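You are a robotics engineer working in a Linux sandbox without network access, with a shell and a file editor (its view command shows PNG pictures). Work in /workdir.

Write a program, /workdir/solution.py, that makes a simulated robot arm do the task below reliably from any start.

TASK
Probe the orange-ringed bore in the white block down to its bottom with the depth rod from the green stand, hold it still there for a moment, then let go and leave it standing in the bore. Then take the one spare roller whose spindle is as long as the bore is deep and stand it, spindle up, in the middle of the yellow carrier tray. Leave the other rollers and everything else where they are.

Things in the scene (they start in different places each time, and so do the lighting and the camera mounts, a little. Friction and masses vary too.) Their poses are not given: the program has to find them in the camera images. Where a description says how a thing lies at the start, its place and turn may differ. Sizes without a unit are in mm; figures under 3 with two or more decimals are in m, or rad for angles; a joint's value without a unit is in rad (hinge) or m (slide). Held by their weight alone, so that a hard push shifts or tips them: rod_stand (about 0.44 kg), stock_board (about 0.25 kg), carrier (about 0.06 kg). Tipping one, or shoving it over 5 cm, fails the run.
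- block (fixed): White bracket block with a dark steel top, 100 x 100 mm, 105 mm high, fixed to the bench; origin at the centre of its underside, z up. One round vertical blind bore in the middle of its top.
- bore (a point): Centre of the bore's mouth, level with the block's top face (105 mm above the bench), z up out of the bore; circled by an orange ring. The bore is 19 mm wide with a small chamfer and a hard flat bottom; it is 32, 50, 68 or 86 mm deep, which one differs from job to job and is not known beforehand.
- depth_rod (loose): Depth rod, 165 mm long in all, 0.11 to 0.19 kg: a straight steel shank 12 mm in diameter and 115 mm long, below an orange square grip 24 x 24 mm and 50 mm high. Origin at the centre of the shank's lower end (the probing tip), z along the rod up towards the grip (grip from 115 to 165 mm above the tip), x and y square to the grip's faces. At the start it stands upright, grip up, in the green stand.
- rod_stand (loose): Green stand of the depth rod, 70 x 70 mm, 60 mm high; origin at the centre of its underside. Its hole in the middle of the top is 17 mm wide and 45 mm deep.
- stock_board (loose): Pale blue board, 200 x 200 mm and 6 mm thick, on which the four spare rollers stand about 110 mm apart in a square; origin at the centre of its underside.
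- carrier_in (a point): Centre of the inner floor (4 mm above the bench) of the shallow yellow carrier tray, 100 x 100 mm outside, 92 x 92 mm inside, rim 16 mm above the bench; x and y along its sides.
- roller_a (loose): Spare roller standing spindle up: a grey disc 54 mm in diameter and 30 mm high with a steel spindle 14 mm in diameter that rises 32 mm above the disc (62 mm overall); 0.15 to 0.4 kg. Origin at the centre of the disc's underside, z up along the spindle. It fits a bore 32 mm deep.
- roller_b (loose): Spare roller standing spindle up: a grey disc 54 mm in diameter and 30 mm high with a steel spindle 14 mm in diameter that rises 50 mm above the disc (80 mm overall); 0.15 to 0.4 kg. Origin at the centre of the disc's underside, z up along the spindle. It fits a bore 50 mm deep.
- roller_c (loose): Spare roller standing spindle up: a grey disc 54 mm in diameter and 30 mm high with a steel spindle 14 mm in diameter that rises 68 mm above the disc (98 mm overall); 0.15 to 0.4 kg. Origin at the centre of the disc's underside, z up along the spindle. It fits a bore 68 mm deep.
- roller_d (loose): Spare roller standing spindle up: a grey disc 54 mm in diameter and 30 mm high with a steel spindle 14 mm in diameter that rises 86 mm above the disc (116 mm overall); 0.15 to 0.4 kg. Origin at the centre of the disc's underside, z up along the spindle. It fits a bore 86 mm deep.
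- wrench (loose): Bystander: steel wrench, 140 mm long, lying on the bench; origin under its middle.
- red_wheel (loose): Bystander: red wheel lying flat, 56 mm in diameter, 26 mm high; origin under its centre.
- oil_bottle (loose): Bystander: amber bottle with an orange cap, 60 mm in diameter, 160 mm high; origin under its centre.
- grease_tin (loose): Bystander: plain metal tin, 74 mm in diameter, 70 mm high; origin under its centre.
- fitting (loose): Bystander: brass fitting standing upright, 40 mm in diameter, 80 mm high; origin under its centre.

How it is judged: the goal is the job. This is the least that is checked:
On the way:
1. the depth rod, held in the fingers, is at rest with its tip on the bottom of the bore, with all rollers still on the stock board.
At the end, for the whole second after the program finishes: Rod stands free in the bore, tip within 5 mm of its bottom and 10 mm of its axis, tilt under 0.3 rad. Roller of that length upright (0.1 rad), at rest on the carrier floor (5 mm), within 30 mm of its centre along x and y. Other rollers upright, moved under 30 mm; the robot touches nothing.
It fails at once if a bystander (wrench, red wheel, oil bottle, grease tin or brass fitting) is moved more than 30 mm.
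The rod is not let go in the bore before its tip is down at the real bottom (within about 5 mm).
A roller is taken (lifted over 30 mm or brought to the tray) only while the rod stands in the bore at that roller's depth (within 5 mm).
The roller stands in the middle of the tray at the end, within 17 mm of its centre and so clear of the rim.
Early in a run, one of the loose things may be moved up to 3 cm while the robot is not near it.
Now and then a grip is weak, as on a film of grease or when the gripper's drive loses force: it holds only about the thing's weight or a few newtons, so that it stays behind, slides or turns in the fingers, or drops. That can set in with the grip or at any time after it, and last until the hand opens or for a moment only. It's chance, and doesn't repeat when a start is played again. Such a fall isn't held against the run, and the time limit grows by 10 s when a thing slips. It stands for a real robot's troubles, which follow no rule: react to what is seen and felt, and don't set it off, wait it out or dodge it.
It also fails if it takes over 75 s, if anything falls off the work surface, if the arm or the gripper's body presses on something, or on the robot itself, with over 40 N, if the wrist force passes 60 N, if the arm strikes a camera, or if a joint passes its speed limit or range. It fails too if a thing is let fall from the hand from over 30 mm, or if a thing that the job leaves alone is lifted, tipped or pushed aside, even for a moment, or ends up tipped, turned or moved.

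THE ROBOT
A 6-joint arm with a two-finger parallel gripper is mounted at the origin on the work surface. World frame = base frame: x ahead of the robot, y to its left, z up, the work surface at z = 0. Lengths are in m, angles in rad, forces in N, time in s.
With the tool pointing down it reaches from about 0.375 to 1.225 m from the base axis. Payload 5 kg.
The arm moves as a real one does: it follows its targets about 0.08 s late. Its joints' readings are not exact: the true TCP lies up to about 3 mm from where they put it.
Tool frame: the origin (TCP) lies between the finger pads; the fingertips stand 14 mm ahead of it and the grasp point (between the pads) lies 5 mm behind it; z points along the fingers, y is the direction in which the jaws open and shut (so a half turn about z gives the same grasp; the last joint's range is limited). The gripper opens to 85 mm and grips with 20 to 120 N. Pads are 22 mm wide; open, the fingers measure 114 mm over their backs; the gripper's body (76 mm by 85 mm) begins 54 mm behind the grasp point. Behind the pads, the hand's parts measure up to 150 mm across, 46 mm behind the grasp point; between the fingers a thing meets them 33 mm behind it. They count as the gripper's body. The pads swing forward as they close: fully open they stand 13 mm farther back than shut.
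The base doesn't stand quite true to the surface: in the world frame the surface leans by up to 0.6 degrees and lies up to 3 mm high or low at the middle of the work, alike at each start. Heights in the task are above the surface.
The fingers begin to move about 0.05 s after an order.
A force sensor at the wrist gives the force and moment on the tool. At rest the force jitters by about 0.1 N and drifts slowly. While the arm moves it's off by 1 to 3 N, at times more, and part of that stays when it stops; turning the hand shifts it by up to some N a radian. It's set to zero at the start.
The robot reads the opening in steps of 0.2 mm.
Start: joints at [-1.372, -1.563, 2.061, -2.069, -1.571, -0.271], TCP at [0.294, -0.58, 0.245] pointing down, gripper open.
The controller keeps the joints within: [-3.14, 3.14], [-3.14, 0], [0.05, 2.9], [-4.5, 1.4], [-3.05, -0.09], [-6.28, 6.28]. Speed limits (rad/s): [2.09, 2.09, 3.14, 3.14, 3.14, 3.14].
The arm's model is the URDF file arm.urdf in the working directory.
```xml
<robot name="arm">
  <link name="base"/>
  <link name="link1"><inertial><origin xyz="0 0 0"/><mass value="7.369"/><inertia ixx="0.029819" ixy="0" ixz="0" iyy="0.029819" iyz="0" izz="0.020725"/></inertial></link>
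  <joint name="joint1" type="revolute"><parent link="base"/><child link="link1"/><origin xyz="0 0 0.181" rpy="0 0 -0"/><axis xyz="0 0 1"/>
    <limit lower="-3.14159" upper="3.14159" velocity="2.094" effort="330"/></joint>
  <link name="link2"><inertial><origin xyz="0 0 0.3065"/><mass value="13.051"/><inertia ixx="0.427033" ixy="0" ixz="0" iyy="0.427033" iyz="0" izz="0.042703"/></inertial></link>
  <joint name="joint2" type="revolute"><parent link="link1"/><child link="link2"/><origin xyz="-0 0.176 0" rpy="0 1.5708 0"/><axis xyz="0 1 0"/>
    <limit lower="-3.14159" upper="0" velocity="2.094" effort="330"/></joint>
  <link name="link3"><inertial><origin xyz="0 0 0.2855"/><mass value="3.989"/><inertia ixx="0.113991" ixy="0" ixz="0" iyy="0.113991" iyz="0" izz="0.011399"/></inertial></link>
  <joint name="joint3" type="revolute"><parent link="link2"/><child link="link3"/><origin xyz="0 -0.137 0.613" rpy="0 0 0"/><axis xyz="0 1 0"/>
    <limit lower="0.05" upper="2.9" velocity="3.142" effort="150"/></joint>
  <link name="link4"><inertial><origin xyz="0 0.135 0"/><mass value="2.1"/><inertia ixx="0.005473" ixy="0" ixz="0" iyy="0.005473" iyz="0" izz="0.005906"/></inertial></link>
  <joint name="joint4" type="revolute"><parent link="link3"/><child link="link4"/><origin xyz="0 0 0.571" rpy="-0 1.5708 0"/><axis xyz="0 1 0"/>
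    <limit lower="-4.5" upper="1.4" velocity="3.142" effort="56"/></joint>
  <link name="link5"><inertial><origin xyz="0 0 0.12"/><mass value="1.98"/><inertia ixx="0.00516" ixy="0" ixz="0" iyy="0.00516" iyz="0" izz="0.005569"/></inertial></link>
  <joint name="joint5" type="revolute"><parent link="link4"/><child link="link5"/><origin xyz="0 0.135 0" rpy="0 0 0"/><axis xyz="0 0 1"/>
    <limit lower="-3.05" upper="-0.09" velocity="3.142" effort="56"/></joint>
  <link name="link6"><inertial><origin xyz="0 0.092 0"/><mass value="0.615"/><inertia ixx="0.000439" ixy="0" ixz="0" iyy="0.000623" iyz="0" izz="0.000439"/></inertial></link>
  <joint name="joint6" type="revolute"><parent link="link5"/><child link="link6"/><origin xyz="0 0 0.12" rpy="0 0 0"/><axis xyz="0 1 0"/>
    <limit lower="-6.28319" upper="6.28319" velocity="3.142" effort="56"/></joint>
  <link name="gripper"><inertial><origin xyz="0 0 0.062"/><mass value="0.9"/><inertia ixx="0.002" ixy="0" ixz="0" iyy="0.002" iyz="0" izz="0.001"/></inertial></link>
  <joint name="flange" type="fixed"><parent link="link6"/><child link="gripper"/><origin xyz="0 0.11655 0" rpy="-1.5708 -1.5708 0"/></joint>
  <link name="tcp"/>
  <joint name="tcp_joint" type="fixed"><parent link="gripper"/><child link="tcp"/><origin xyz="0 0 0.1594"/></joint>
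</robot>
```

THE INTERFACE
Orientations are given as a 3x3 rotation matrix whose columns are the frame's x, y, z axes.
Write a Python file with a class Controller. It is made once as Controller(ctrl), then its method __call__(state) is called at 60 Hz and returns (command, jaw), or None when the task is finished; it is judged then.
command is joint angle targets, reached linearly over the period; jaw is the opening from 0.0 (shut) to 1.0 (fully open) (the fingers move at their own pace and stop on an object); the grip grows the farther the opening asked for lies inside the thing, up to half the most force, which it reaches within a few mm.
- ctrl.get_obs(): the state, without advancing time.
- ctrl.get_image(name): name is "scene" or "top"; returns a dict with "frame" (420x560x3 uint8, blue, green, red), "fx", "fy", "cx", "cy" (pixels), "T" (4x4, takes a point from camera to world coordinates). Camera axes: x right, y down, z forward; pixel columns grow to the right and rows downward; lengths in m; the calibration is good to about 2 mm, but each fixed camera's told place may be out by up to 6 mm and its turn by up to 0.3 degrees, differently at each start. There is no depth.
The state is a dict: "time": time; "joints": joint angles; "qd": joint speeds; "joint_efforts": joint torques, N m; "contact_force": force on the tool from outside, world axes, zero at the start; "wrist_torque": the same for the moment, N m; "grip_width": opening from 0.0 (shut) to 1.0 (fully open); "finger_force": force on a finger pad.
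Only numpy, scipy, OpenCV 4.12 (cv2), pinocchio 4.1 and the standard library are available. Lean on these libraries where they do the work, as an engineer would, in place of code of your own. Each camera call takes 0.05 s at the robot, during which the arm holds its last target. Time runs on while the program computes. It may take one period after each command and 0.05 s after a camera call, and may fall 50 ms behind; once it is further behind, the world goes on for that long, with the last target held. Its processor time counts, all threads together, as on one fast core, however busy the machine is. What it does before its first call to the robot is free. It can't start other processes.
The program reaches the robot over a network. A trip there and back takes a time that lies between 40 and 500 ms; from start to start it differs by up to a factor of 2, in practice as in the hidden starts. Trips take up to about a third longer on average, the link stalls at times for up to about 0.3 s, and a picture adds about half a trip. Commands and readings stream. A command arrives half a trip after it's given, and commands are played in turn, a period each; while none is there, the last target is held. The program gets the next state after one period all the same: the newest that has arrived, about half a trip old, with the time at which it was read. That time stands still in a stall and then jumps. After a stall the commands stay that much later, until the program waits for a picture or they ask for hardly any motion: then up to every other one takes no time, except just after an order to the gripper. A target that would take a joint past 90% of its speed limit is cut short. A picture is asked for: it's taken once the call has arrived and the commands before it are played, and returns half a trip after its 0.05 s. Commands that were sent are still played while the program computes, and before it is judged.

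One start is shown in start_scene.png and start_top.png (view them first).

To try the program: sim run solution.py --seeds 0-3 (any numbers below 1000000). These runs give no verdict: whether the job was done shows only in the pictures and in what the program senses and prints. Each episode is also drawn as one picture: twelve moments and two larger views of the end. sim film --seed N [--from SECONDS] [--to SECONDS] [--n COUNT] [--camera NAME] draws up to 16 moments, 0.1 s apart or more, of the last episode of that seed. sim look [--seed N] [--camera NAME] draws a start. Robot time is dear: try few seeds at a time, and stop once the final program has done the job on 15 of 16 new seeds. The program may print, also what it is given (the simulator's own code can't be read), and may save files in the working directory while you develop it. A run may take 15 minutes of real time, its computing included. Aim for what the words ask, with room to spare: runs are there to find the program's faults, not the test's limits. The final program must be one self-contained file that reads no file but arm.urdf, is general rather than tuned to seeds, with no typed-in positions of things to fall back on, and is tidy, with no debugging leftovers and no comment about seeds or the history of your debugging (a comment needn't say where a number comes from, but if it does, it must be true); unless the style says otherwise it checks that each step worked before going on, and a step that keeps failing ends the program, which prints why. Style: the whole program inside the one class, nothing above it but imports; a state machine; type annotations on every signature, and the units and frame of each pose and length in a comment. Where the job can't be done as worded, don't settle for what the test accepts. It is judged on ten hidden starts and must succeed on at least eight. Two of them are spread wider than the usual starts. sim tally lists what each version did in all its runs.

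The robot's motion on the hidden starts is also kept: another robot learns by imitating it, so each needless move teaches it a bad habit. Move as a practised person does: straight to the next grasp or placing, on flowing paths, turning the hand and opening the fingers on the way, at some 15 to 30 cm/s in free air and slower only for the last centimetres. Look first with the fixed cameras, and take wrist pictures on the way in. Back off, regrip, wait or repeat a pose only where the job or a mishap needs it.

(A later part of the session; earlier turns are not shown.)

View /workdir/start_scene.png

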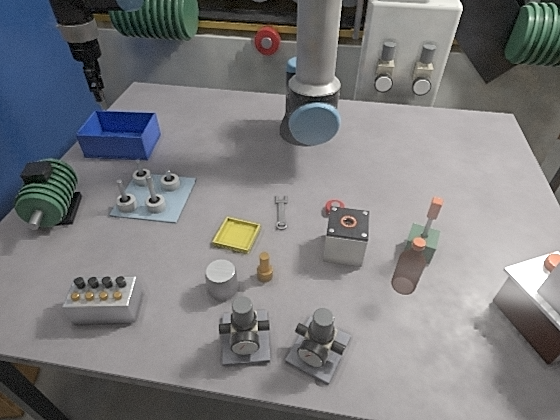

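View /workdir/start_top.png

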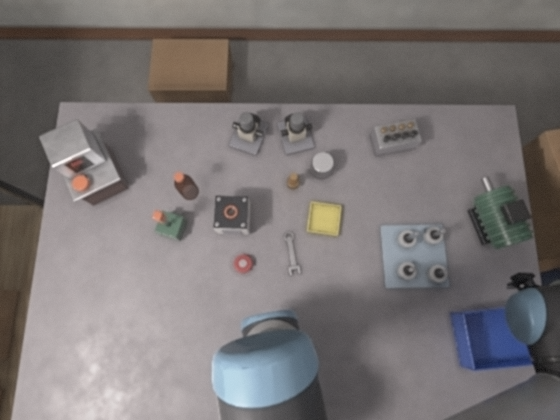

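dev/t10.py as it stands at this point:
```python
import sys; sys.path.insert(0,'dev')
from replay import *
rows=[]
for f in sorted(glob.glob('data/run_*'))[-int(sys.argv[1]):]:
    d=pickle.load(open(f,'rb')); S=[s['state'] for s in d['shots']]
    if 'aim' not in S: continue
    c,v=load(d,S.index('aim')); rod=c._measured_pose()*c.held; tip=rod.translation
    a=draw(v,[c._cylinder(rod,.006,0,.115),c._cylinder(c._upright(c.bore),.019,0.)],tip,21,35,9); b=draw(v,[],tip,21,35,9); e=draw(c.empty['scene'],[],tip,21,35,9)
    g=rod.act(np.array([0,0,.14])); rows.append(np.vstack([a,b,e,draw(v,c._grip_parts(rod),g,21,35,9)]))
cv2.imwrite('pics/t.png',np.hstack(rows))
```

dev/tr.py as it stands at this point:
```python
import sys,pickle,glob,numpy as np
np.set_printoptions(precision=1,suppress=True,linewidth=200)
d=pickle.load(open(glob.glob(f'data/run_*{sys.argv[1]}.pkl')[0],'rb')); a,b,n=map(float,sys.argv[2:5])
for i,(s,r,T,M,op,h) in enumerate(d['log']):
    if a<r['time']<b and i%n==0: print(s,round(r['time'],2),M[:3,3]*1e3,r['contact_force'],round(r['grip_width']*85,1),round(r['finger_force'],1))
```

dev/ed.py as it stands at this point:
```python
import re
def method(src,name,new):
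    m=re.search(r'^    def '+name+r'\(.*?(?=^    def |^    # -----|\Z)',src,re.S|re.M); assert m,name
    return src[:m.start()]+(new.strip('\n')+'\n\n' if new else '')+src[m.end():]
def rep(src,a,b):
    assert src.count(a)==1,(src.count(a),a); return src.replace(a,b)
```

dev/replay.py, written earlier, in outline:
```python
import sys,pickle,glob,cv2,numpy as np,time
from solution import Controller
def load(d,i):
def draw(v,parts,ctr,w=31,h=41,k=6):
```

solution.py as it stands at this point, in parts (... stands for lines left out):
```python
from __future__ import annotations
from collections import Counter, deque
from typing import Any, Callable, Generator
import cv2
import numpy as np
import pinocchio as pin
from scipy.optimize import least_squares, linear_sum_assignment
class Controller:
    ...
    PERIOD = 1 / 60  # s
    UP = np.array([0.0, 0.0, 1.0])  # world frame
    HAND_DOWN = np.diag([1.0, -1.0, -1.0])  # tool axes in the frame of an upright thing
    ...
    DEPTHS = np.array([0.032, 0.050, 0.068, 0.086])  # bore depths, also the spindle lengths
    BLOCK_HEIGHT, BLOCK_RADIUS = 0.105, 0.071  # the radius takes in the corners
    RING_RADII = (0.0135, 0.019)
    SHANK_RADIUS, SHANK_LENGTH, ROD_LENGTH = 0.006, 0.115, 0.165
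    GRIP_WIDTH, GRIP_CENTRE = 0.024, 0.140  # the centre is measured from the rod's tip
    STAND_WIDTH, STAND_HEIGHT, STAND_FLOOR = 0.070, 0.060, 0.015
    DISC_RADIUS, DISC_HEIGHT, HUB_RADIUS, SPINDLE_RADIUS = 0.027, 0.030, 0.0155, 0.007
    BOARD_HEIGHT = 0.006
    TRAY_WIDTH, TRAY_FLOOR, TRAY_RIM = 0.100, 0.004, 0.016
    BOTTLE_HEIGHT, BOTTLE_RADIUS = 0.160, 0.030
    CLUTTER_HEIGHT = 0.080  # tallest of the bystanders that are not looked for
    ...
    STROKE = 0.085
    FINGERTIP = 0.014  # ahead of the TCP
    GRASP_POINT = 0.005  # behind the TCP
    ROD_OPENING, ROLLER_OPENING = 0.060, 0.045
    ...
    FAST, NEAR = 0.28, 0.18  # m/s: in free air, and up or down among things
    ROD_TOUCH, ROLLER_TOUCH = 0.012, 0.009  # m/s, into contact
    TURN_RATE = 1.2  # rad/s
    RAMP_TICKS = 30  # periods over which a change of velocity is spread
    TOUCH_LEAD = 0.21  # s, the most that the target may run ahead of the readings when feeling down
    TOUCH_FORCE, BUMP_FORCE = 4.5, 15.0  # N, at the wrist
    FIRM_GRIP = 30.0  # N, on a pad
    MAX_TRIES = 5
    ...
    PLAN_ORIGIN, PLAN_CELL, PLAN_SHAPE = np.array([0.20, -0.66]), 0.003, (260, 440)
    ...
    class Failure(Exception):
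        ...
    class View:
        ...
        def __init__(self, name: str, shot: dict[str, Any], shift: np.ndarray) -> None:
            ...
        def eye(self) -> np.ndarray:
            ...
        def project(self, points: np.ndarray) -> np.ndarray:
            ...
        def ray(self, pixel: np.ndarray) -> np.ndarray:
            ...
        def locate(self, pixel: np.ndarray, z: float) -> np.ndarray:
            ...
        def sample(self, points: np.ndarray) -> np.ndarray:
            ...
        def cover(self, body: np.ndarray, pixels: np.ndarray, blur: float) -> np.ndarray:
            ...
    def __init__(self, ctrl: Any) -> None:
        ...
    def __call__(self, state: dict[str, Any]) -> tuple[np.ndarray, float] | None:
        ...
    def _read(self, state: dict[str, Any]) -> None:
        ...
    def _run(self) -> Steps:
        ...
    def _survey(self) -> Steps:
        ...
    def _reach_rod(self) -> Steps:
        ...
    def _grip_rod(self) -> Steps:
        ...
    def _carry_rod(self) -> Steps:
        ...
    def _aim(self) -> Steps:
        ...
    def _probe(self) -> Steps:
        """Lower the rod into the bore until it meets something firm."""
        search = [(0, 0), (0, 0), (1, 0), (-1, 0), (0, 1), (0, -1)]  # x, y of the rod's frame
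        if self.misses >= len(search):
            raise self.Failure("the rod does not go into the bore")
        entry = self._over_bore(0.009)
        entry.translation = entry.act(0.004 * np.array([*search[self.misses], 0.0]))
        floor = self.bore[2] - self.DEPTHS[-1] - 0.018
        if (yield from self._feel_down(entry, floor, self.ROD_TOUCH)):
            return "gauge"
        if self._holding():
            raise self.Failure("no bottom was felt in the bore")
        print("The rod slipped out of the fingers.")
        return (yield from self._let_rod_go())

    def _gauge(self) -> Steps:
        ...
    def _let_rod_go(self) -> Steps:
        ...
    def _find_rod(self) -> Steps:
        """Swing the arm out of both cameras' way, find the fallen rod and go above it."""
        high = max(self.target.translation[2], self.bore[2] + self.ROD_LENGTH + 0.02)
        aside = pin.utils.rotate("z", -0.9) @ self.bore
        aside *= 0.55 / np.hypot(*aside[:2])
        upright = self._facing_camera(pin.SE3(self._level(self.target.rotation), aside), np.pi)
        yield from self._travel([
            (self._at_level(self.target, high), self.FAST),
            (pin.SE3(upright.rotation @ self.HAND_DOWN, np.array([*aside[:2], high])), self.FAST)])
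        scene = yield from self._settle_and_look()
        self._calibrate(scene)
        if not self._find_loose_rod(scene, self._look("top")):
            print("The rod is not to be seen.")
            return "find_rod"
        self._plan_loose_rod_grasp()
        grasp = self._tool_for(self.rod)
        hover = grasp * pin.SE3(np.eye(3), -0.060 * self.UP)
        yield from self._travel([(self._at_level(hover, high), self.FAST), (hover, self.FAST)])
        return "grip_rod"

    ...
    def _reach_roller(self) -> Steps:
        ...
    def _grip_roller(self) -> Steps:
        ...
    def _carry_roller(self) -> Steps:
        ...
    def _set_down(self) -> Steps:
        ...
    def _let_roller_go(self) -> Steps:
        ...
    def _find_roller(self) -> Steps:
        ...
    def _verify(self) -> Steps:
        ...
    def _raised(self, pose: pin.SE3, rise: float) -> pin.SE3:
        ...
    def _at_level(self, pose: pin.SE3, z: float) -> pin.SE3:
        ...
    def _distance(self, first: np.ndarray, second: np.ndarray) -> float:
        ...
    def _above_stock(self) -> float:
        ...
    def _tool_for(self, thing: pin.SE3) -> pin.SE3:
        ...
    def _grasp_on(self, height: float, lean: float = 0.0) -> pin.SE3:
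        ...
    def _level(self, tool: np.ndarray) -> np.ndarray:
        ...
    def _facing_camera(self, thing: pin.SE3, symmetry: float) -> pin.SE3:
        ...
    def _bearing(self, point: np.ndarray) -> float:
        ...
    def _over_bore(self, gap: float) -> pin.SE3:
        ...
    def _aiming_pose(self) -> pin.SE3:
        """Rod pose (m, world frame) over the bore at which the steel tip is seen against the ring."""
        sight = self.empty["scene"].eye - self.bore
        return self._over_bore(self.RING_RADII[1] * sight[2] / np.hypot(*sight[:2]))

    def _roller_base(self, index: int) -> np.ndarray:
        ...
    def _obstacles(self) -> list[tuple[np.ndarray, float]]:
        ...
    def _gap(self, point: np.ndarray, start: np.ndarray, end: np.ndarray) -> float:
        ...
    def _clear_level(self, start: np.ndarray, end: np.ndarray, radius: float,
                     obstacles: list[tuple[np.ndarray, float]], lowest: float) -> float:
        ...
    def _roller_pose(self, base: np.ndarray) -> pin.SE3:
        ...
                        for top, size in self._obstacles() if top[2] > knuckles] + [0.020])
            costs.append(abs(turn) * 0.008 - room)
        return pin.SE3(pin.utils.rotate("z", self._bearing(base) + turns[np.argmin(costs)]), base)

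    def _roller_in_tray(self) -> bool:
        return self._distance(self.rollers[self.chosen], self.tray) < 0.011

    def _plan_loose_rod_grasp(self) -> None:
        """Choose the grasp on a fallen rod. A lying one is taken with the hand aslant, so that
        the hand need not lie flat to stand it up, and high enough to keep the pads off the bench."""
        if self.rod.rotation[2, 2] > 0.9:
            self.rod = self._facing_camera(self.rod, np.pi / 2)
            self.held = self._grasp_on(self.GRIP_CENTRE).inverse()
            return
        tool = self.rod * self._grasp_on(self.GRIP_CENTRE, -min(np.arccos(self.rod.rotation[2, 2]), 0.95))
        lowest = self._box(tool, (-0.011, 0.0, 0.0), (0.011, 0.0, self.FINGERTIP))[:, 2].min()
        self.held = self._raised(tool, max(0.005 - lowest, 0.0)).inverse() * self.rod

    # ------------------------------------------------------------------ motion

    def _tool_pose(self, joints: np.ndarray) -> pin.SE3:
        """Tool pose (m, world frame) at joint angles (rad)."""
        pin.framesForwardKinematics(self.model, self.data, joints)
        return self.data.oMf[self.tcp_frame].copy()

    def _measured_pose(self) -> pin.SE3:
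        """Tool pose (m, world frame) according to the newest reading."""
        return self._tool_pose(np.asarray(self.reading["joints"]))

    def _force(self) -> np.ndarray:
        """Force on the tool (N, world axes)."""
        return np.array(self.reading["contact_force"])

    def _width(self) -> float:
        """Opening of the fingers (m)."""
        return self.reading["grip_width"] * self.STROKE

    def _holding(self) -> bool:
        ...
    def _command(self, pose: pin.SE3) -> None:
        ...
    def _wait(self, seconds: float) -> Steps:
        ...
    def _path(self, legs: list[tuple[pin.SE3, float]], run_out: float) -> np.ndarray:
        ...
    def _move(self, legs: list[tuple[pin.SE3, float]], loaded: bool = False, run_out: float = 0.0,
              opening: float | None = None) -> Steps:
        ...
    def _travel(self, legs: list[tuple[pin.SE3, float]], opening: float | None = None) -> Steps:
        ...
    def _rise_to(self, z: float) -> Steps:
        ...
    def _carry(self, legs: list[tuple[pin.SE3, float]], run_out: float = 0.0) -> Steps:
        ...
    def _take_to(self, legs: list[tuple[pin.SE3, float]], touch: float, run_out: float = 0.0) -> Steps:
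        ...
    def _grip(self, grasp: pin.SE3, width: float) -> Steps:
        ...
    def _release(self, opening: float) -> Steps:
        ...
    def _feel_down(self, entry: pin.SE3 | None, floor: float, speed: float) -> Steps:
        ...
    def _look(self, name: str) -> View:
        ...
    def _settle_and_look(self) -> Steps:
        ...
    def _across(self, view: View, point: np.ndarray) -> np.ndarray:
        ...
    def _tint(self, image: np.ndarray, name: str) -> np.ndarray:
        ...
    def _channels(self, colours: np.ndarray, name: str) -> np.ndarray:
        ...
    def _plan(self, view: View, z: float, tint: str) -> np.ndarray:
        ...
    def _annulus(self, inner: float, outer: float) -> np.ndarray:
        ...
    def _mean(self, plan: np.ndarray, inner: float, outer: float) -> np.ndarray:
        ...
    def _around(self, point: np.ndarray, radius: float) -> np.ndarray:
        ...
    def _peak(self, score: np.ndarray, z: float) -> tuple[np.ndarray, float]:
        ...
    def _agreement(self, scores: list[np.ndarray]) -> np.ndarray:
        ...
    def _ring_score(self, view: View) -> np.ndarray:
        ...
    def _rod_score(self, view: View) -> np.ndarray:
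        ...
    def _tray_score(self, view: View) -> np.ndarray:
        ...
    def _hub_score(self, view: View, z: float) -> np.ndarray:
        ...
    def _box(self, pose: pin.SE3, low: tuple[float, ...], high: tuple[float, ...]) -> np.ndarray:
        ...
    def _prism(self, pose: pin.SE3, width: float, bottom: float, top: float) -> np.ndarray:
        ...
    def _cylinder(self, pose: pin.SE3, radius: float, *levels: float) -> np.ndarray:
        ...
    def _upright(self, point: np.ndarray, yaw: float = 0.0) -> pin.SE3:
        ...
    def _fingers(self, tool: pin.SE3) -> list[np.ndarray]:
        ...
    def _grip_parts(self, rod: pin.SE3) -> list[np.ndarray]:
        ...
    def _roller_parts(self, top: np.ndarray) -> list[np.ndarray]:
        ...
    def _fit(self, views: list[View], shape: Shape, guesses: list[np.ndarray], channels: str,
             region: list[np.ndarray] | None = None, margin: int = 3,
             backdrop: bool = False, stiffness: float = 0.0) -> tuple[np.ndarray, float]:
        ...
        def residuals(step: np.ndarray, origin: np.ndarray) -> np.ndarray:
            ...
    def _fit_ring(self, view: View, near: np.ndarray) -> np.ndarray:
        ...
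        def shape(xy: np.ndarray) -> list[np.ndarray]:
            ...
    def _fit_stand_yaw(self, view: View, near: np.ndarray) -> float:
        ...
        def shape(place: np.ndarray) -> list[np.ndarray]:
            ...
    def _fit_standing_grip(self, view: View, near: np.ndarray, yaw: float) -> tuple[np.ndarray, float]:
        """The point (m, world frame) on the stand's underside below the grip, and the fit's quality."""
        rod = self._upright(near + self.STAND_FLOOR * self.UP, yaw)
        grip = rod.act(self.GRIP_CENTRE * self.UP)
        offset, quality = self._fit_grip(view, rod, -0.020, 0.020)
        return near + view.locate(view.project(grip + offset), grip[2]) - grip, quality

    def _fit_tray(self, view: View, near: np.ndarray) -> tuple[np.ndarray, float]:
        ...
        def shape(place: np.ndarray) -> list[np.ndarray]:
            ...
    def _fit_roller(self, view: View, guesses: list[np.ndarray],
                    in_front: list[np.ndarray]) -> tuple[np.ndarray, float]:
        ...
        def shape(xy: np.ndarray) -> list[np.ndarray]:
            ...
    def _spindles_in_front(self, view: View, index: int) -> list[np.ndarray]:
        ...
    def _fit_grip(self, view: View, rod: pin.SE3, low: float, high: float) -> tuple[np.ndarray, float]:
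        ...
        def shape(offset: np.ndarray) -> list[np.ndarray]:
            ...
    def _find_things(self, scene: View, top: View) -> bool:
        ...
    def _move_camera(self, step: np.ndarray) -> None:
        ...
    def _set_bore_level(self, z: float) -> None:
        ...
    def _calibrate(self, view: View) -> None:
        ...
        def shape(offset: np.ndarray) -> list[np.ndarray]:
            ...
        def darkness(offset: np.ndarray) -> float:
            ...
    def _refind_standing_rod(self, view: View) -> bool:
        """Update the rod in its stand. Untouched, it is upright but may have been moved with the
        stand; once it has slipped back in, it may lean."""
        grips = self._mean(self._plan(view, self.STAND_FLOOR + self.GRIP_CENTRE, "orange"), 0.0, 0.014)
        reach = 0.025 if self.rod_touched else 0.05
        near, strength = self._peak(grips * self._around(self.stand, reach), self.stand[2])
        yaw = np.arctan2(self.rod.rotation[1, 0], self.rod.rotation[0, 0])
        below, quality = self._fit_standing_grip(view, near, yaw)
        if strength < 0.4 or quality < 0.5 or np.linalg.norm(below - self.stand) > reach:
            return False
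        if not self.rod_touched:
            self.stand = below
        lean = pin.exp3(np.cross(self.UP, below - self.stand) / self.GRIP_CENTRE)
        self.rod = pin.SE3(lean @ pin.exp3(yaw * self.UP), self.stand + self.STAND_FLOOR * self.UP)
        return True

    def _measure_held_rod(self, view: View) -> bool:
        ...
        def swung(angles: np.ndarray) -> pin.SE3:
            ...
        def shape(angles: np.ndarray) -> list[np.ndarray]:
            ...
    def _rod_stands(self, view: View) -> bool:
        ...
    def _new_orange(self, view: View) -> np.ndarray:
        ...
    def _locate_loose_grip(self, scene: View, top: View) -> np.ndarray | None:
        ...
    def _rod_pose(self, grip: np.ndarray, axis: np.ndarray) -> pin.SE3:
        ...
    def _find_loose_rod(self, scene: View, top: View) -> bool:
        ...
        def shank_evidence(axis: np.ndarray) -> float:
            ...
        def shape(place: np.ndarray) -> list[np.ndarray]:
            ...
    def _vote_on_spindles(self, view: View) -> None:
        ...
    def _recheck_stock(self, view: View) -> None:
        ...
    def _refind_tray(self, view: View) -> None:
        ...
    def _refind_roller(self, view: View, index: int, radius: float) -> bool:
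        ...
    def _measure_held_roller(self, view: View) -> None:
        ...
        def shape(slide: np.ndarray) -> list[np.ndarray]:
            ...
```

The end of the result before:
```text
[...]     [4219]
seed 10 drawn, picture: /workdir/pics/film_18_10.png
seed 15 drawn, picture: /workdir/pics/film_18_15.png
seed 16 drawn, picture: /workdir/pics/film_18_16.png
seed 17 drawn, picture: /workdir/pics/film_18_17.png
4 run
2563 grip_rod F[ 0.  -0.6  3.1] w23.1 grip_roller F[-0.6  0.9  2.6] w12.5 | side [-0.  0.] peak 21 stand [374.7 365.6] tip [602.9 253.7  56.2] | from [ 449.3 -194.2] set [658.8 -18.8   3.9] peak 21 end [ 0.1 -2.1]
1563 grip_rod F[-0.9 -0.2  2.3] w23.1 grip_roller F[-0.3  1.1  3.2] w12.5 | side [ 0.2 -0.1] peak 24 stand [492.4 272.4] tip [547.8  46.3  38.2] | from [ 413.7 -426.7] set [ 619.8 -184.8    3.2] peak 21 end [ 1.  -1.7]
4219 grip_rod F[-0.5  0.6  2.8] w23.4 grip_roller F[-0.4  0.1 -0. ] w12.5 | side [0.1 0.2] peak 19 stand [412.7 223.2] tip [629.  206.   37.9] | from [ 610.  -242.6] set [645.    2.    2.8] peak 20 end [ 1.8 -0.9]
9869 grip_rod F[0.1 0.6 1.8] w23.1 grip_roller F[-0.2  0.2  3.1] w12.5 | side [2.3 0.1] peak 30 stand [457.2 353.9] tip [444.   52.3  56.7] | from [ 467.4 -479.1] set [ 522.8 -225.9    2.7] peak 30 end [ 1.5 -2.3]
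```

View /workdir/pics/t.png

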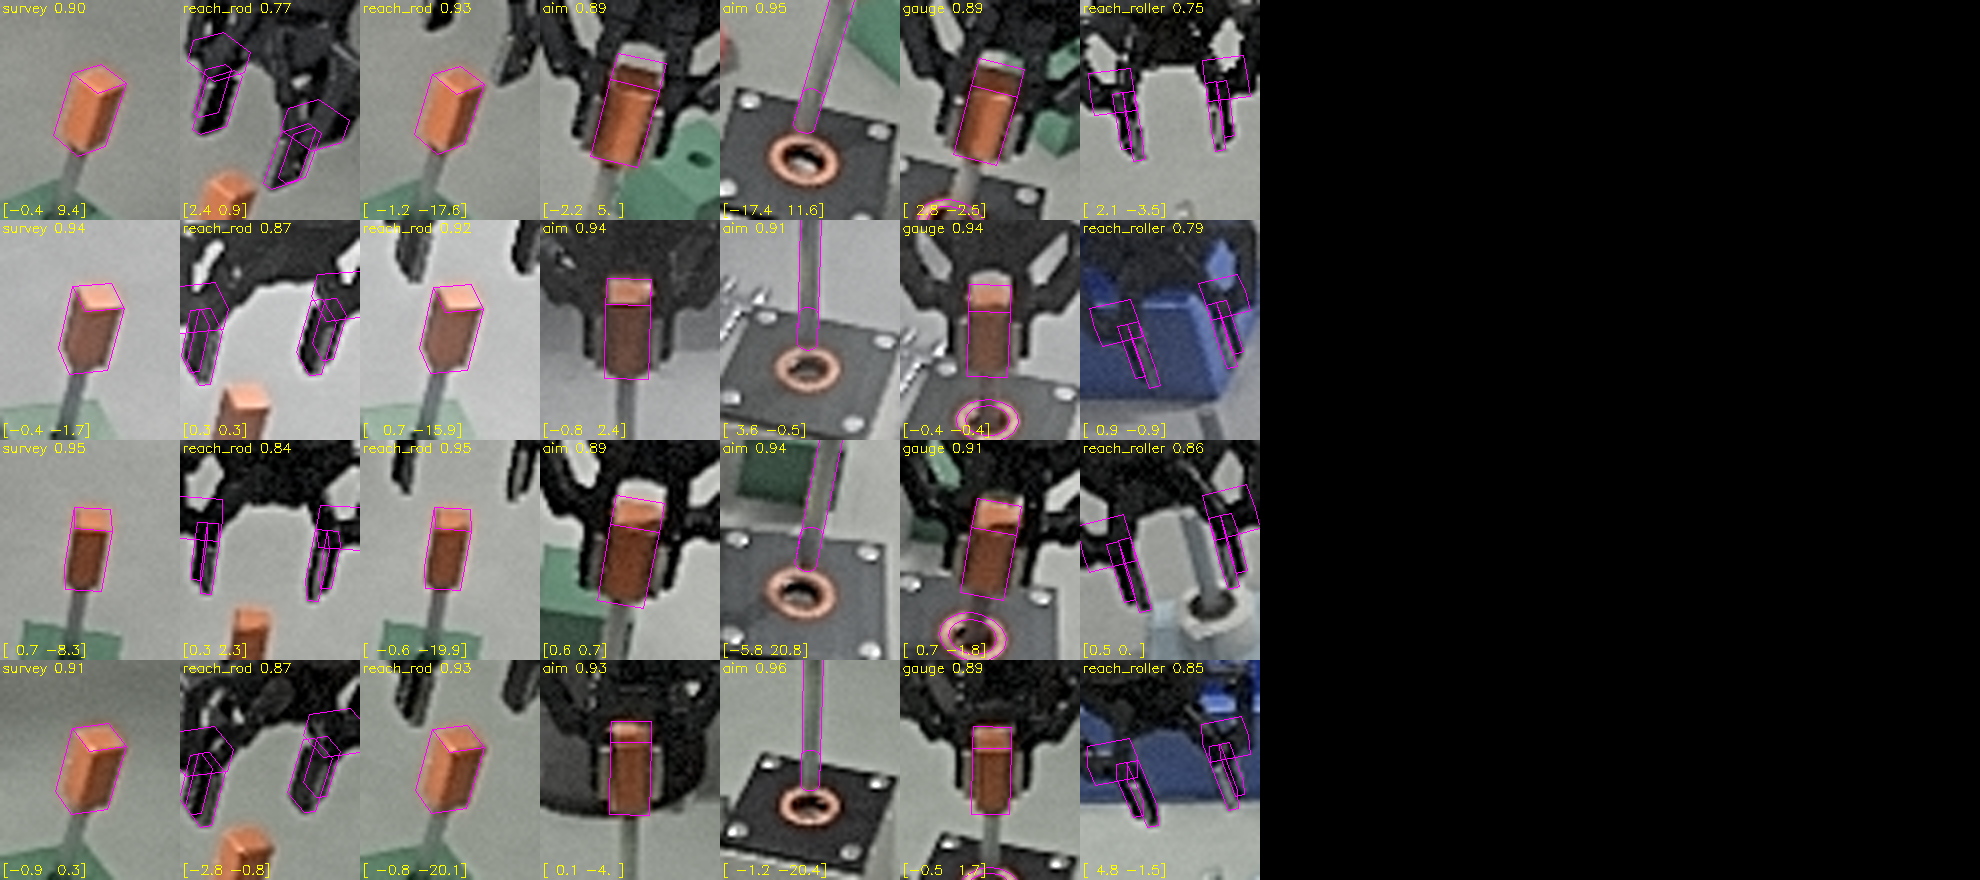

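```bash
cd /workdir; cat >> dev/t10.py <<'E'
for f in sorted(glob.glob('data/run_*'))[-int(sys.argv[1]):]:
    d=pickle.load(open(f,'rb')); S=[s['state'] for s in d['shots']]
    c,v=load(d,S.index('aim')); print(((c._measured_pose()*c.held).translation-c.bore)*1e3,((c.target*c.held).translation-c.bore)*1e3, d['shots'][S.index('aim')]['reading']['qd']*1e3)
E
python3 dev/t10.py 4; python3 dev/tr.py 9869 8.2 14.6 10
```

View /workdir/pics/t.png

```text
[-0.1 -0.  18.5] [-0.   0.  18.7] [ 0.4 -3.3 -2.7 -1.3 -1.   0.4]
[-0.2  0.  17.9] [-0.   0.  18.1] [-0.1 -3.  -0.   2.4  0.4 -3.8]
[-0.2 -0.  19.9] [-0.   0.  20.1] [ 2.2  2.   3.5 -6.2  2.5 -1.8]
[-0.2  0.3 22.4] [ 0.   0.2 22.6] [ 5.6  0.1 -4.1 -2.6 -4.2 -0.9]
carry_rod 8.28 [444.   70.7 281.8] [-0.3 -1.5  0.4] 23.1 62.9
aim 8.45 [443.   53.4 267.1] [ 0.1 -0.3 -3. ] 23.1 62.9
probe 8.83 [442.9  52.5 262.5] [ 0.8  0.6 -1.5] 23.1 62.9
probe 9.0 [442.7  52.5 261.9] [ 1.2  1.1 -1.2] 23.1 62.9
probe 9.17 [441.3  52.3 256.9] [ 0.9  0.8 -0.8] 23.1 62.9
probe 9.33 [440.   52.2 251.6] [ 0.7  0.5 -1.2] 23.1 62.9
probe 9.49 [440.   52.2 249.5] [ 0.7  0.4 -1.5] 23.1 62.9
probe 9.66 [440.   52.2 247.5] [ 0.5  0.3 -1.8] 23.1 62.9
probe 9.83 [440.   52.2 245.4] [ 1.1  0.3 -1.4] 23.1 62.9
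probe 10.0 [440.   52.2 243.4] [ 0.9  0.6 -1.7] 23.1 62.9
probe 10.17 [440.   52.2 241.4] [ 1.1  0.7 -1.9] 23.1 62.9
probe 10.33 [440.   52.2 239.4] [ 1.3  0.8 -1.4] 23.1 62.9
probe 10.5 [440.   52.2 237.4] [ 1.2  0.9 -1.3] 23.1 63.0
probe 10.67 [440.   52.2 235.4] [ 1.5  0.6 -1.4] 23.1 63.0
probe 10.83 [440.1  52.2 233.5] [ 1.2  0.7 -1. ] 23.1 63.0
probe 11.0 [440.1  52.2 231.5] [ 1.4  1.2 -1.5] 23.1 63.0
probe 11.16 [440.1  52.2 229.6] [ 1.6  0.9 -1.6] 23.1 63.0
probe 11.33 [440.1  52.2 227.5] [ 2.5  1.5 -2. ] 23.1 63.0
probe 11.5 [440.1  52.2 225.5] [ 2.   1.2 -1.7] 23.1 63.1
probe 11.66 [440.1  52.2 223.6] [ 2.   0.9 -1.6] 23.1 63.1
probe 11.83 [440.1  52.2 221.5] [ 2.5  0.6 -1.1] 23.1 63.1
probe 12.0 [440.2  52.2 219.6] [ 2.   1.5 -1.1] 23.1 63.1
probe 12.17 [440.2  52.2 217.6] [ 2.3  1.6 -1. ] 23.1 63.1
probe 12.33 [440.2  52.2 215.6] [ 2.4  1.2 -0.7] 23.1 63.2
probe 12.5 [440.2  52.2 213.6] [ 2.7  1.  -0.7] 23.1 63.2
probe 12.66 [440.2  52.2 211.7] [ 2.6  1.  -1.2] 23.1 63.2
probe 12.83 [440.2  52.2 209.7] [ 3.3  1.3 -1. ] 23.1 63.2
probe 13.0 [440.4  52.3 207.7] [ 2.8  1.3 -1. ] 23.1 63.2
probe 13.17 [440.5  52.4 205.7] [ 2.6  0.5 -1.1] 23.1 63.2
probe 13.33 [440.5  52.4 203.7] [ 2.5  1.  -1.1] 23.1 63.2
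probe 13.49 [440.6  52.4 201.8] [ 3.4  0.7 -0.7] 23.1 63.2
probe 13.67 [440.6  52.4 199.8] [ 3.3  1.  -0.7] 23.1 63.2
probe 13.83 [440.7  52.4 197.8] [ 2.9  0.6 -1.2] 23.1 63.2
probe 14.0 [440.7  52.4 195.9] [ 2.9  0.5 -1.1] 23.1 63.2
probe 14.17 [441.7  52.2 195.4] [-2.   4.  22.5] 23.1 66.6
probe 14.33 [441.   52.3 195.7] [2.1 0.3 3.4] 23.1 63.6
gauge 14.5 [441.   52.3 195.7] [2.2 0.5 3.7] 23.1 63.6
```

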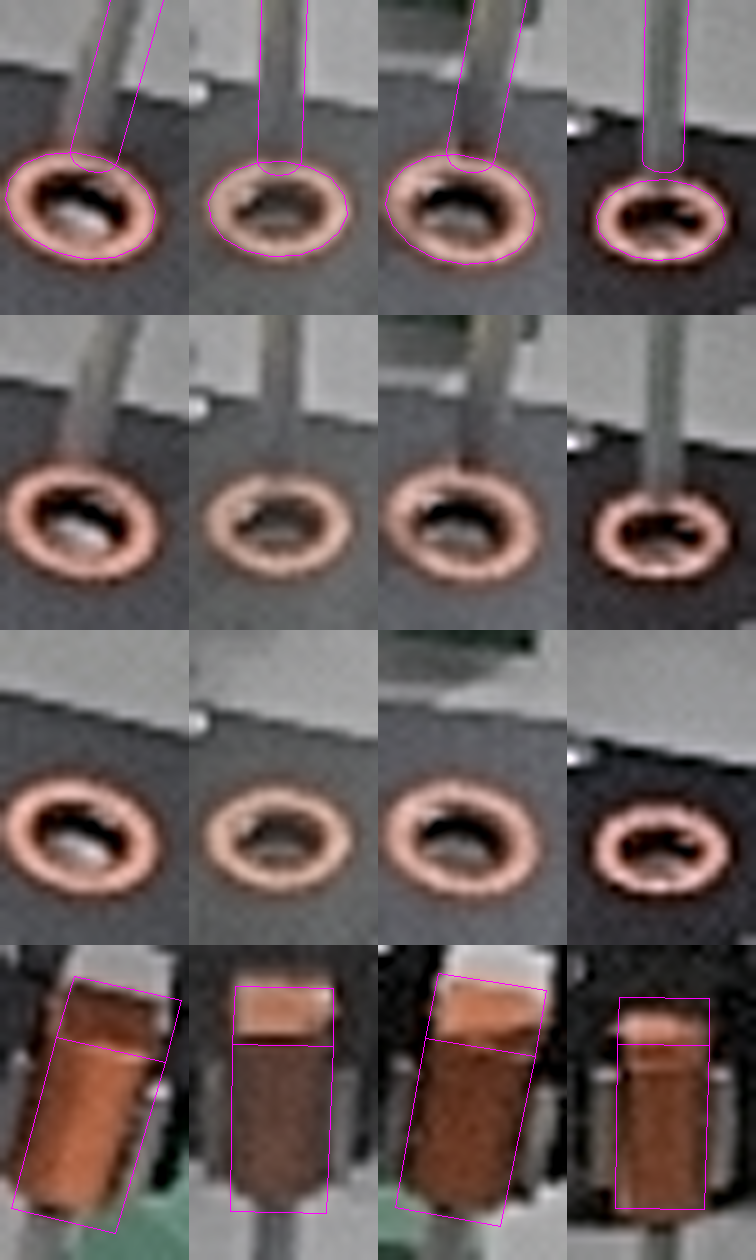

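```bash
cd /workdir; cat > dev/e8.py <<'E'
from ed import *
s=open('solution.py').read()
s=rep(s,'self._over_bore(self.RING_RADII[1] * sight','self._over_bore(np.mean(self.RING_RADII) * sight')
s=rep(s,'entry = self._over_bore(0.009)','entry = self._over_bore(0.012 if self.slips else 0.008)')
s=rep(s,'self.GRIP_CENTRE, "orange"), 0.0, 0.014)\n        reach','self.GRIP_CENTRE, "orange"), 0.0, 0.026)\n        reach')
s=rep(s,'if strength < 0.4 or quality < 0.5 or','if strength < 0.2 or quality < 0.5 or')
s=rep(s,'self._fit_grip(view, rod, -0.020, 0.020)','self._fit_grip(view, rod, -0.027, 0.027)')
s=method(s,'_plan_loose_rod_grasp','''
    def _plan_loose_rod_grasp(self) -> None:
        """Choose the grasp on a fallen rod. A lying one is taken with the hand aslant, so that the
        hand need not lie flat to stand it up; the hand is kept off the bench and the tall things."""
        if self.rod.rotation[2, 2] > 0.9:
            self.rod = self._facing_camera(self.rod, np.pi / 2)
            self.held = self._grasp_on(self.GRIP_CENTRE).inverse()
            return
        obstacles = [(self.bore, 0.85 * self.BLOCK_RADIUS), (self.bottle, self.BOTTLE_RADIUS),
                     (self.stand + self.STAND_HEIGHT * self.UP, 0.6 * self.STAND_WIDTH)]
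        sections = [(0.011, 0.037, 0.010), (0.019, 0.060, -0.035), (0.038, 0.065, -0.060),
                    (0.038, 0.043, -0.110)]  # m, tool frame: the hand's half sizes along x and y at z
        outline = np.array([[i * x, j * y, z] for x, y, z in sections for i in (-1, 1) for j in (-1, 0, 1)])
        best_room = -np.inf
        for lean in (0.95, 1.1, 1.25):
            tool = self.rod * self._grasp_on(self.GRIP_CENTRE, -min(np.arccos(self.rod.rotation[2, 2]), lean))
            pads = self._box(tool, (-0.011, 0.0, 0.0), (0.011, 0.0, self.FINGERTIP))
            tool = self._raised(tool, max(0.005 - pads[:, 2].min(), 0.0))
            room = min(max(self._distance(point, top) - radius, point[2] - top[2])
                       for point in outline @ tool.rotation.T + tool.translation for top, radius in obstacles)
            if min(room, 0.010) > best_room:
                best_room, self.held = min(room, 0.010), tool.inverse() * self.rod
        if best_room < -0.008:
            raise self.Failure("the fallen rod lies too close to other things to be gripped")
''')
s=rep(s,'self._travel([(self._at_level(hover, high), self.FAST), (hover, self.FAST)])','''self._travel([(self._at_level(hover, high), self.FAST), (hover, self.FAST)],
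                                self.ROD_OPENING if self.rod.rotation[2, 2] > 0.9 else self.ROLLER_OPENING)''')
open('solution.py','w').write(s)
E
python3 dev/e8.py
cat > dev/kin.py <<'E'
import sys; sys.path.insert(0,'dev')
from replay import *
import pinocchio as pin
np.set_printoptions(precision=2)
d=pickle.load(open(sorted(glob.glob('data/run_*'))[-1],'rb')); i=[s['state'] for s in d['shots']].index('aim')
def segd(a,b,c,e): 
    t=np.linspace(0,1,8)[:,None]; return np.linalg.norm((a+t*(b-a))[:,None]-(c+t*(e-c))[None],axis=2).min()
for lean in(.95,1.25):
 for bore in([.42,.03],[.45,.22],[.67,.2]):
  res=[]
  for az in np.arange(0,6.28,.5236):
    c,v=load(d,i); c.bore[:2]=bore; c.joints=np.array(c.reading['joints']); c.target=c._tool_pose(c.joints); c.held_width=0; c.slips=0
    st=dict(vmax=0,zmin=1,self_=1,q6=0)
    def run(g):
        q=c.joints
        for _ in g:
            c._tool_pose(c.joints); P=[c.data.oMi[k].translation.copy() for k in range(1,7)]; T=c.target.translation
            st['vmax']=max(st['vmax'],(abs(c.joints-q)*60/c.model.velocityLimit).max()); q=c.joints; st['zmin']=min(st['zmin'],*[p[2] for p in P[3:]])
            st['self_']=min(st['self_'],segd(P[5],T,P[2],P[3]),segd(P[3],P[5],P[1],c.data.oMi[2].act(np.array([0,0,.613]))),segd(P[3],P[5],np.zeros(3),P[0])-.03); st['q6']=max(st['q6'],abs(q[5]))
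            c.reading=dict(c.reading,joints=c.joints)
    try:
        c._settle_and_look=lambda:iter(()); c._calibrate=lambda v:0; c._look=lambda n:0
        def fl(a,b): c.rod=c._rod_pose(np.array([bore[0]-.03,bore[1]+.16,.012]),np.array([np.cos(az),np.sin(az),.03])); return True
        c._find_loose_rod=fl
        def pl(): c.held=c._raised(c.rod*c._grasp_on(.14,-lean),.014).inverse()*c.rod
        c._plan_loose_rod_grasp=pl
        run(c._find_rod()); run(c._move([(c._tool_for(c.rod),.18)]))
        tips=[]; 
        def g():
            for _ in c._carry_rod(): tips.append((c.target*c.held).translation.copy()); yield
        run(g()); tips=np.array(tips); near=np.linalg.norm(tips[:,:2]-c.bore[:2],axis=1)<.08; k=np.argmax(tips[:,2]>.12)
        run(c._carry([(c._over_bore(-.086),.1)])); c.rod=c.target*c.held; c._rod_stands=lambda v:True; c._refind_roller=lambda *a:True; c._refind_tray=lambda v:0; c.depth=.086
        run(c._reach_roller()); res.append([st['vmax'],st['zmin'],st['self_'],st['q6'],tips[k:,2].min()])
    except c.Failure as e: print('  fail',lean,bore,round(az,2),c.joints)
  res=np.array(res); print(lean,bore,'vmax zmin self q6 tipz  min',res.min(0),'max',res.max(0))
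E
python3 dev/kin.py
```

```text
  fail 0.95 [0.42, 0.03] 0.0 [-1.14 -3.    2.87 -1.9  -0.7  -1.  ]
  fail 0.95 [0.42, 0.03] 0.52 [-1.14 -3.    2.87 -1.9  -0.7  -1.  ]
  fail 0.95 [0.42, 0.03] 1.05 [-1.14 -3.    2.87 -1.9  -0.7  -1.  ]
  fail 0.95 [0.42, 0.03] 1.57 [-1.14 -3.    2.87 -1.9  -0.7  -1.  ]
  fail 0.95 [0.42, 0.03] 2.09 [-1.14 -3.    2.87 -1.9  -0.7  -1.  ]
  fail 0.95 [0.42, 0.03] 2.62 [-1.14 -3.    2.87 -1.9  -0.7  -1.  ]
  fail 0.95 [0.42, 0.03] 3.14 [ 0.08 -1.96  2.87 -3.07 -1.61 -3.08]
  fail 0.95 [0.42, 0.03] 3.67 [-0.37 -2.33  2.87 -2.51 -1.12  2.34]
  fail 0.95 [0.42, 0.03] 4.19 [-0.48 -1.84  2.87 -2.63 -0.98  1.62]
  fail 0.95 [0.42, 0.03] 4.71 [-1.14 -3.    2.87 -1.9  -0.7  -1.  ]
  fail 0.95 [0.42, 0.03] 5.24 [-1.14 -3.    2.87 -1.9  -0.7  -1.  ]
  fail 0.95 [0.42, 0.03] 5.76 [-1.14 -3.    2.87 -1.9  -0.7  -1.  ]
Traceback (most recent call last):
  File "/workdir/dev/kin.py", line 35, in <module>
    res=np.array(res); print(lean,bore,'vmax zmin self q6 tipz  min',res.min(0),'max',res.max(0))
                                                                     ~~~~~~~^^^
ValueError: zero-size array to reduction operation minimum which has no identity
```

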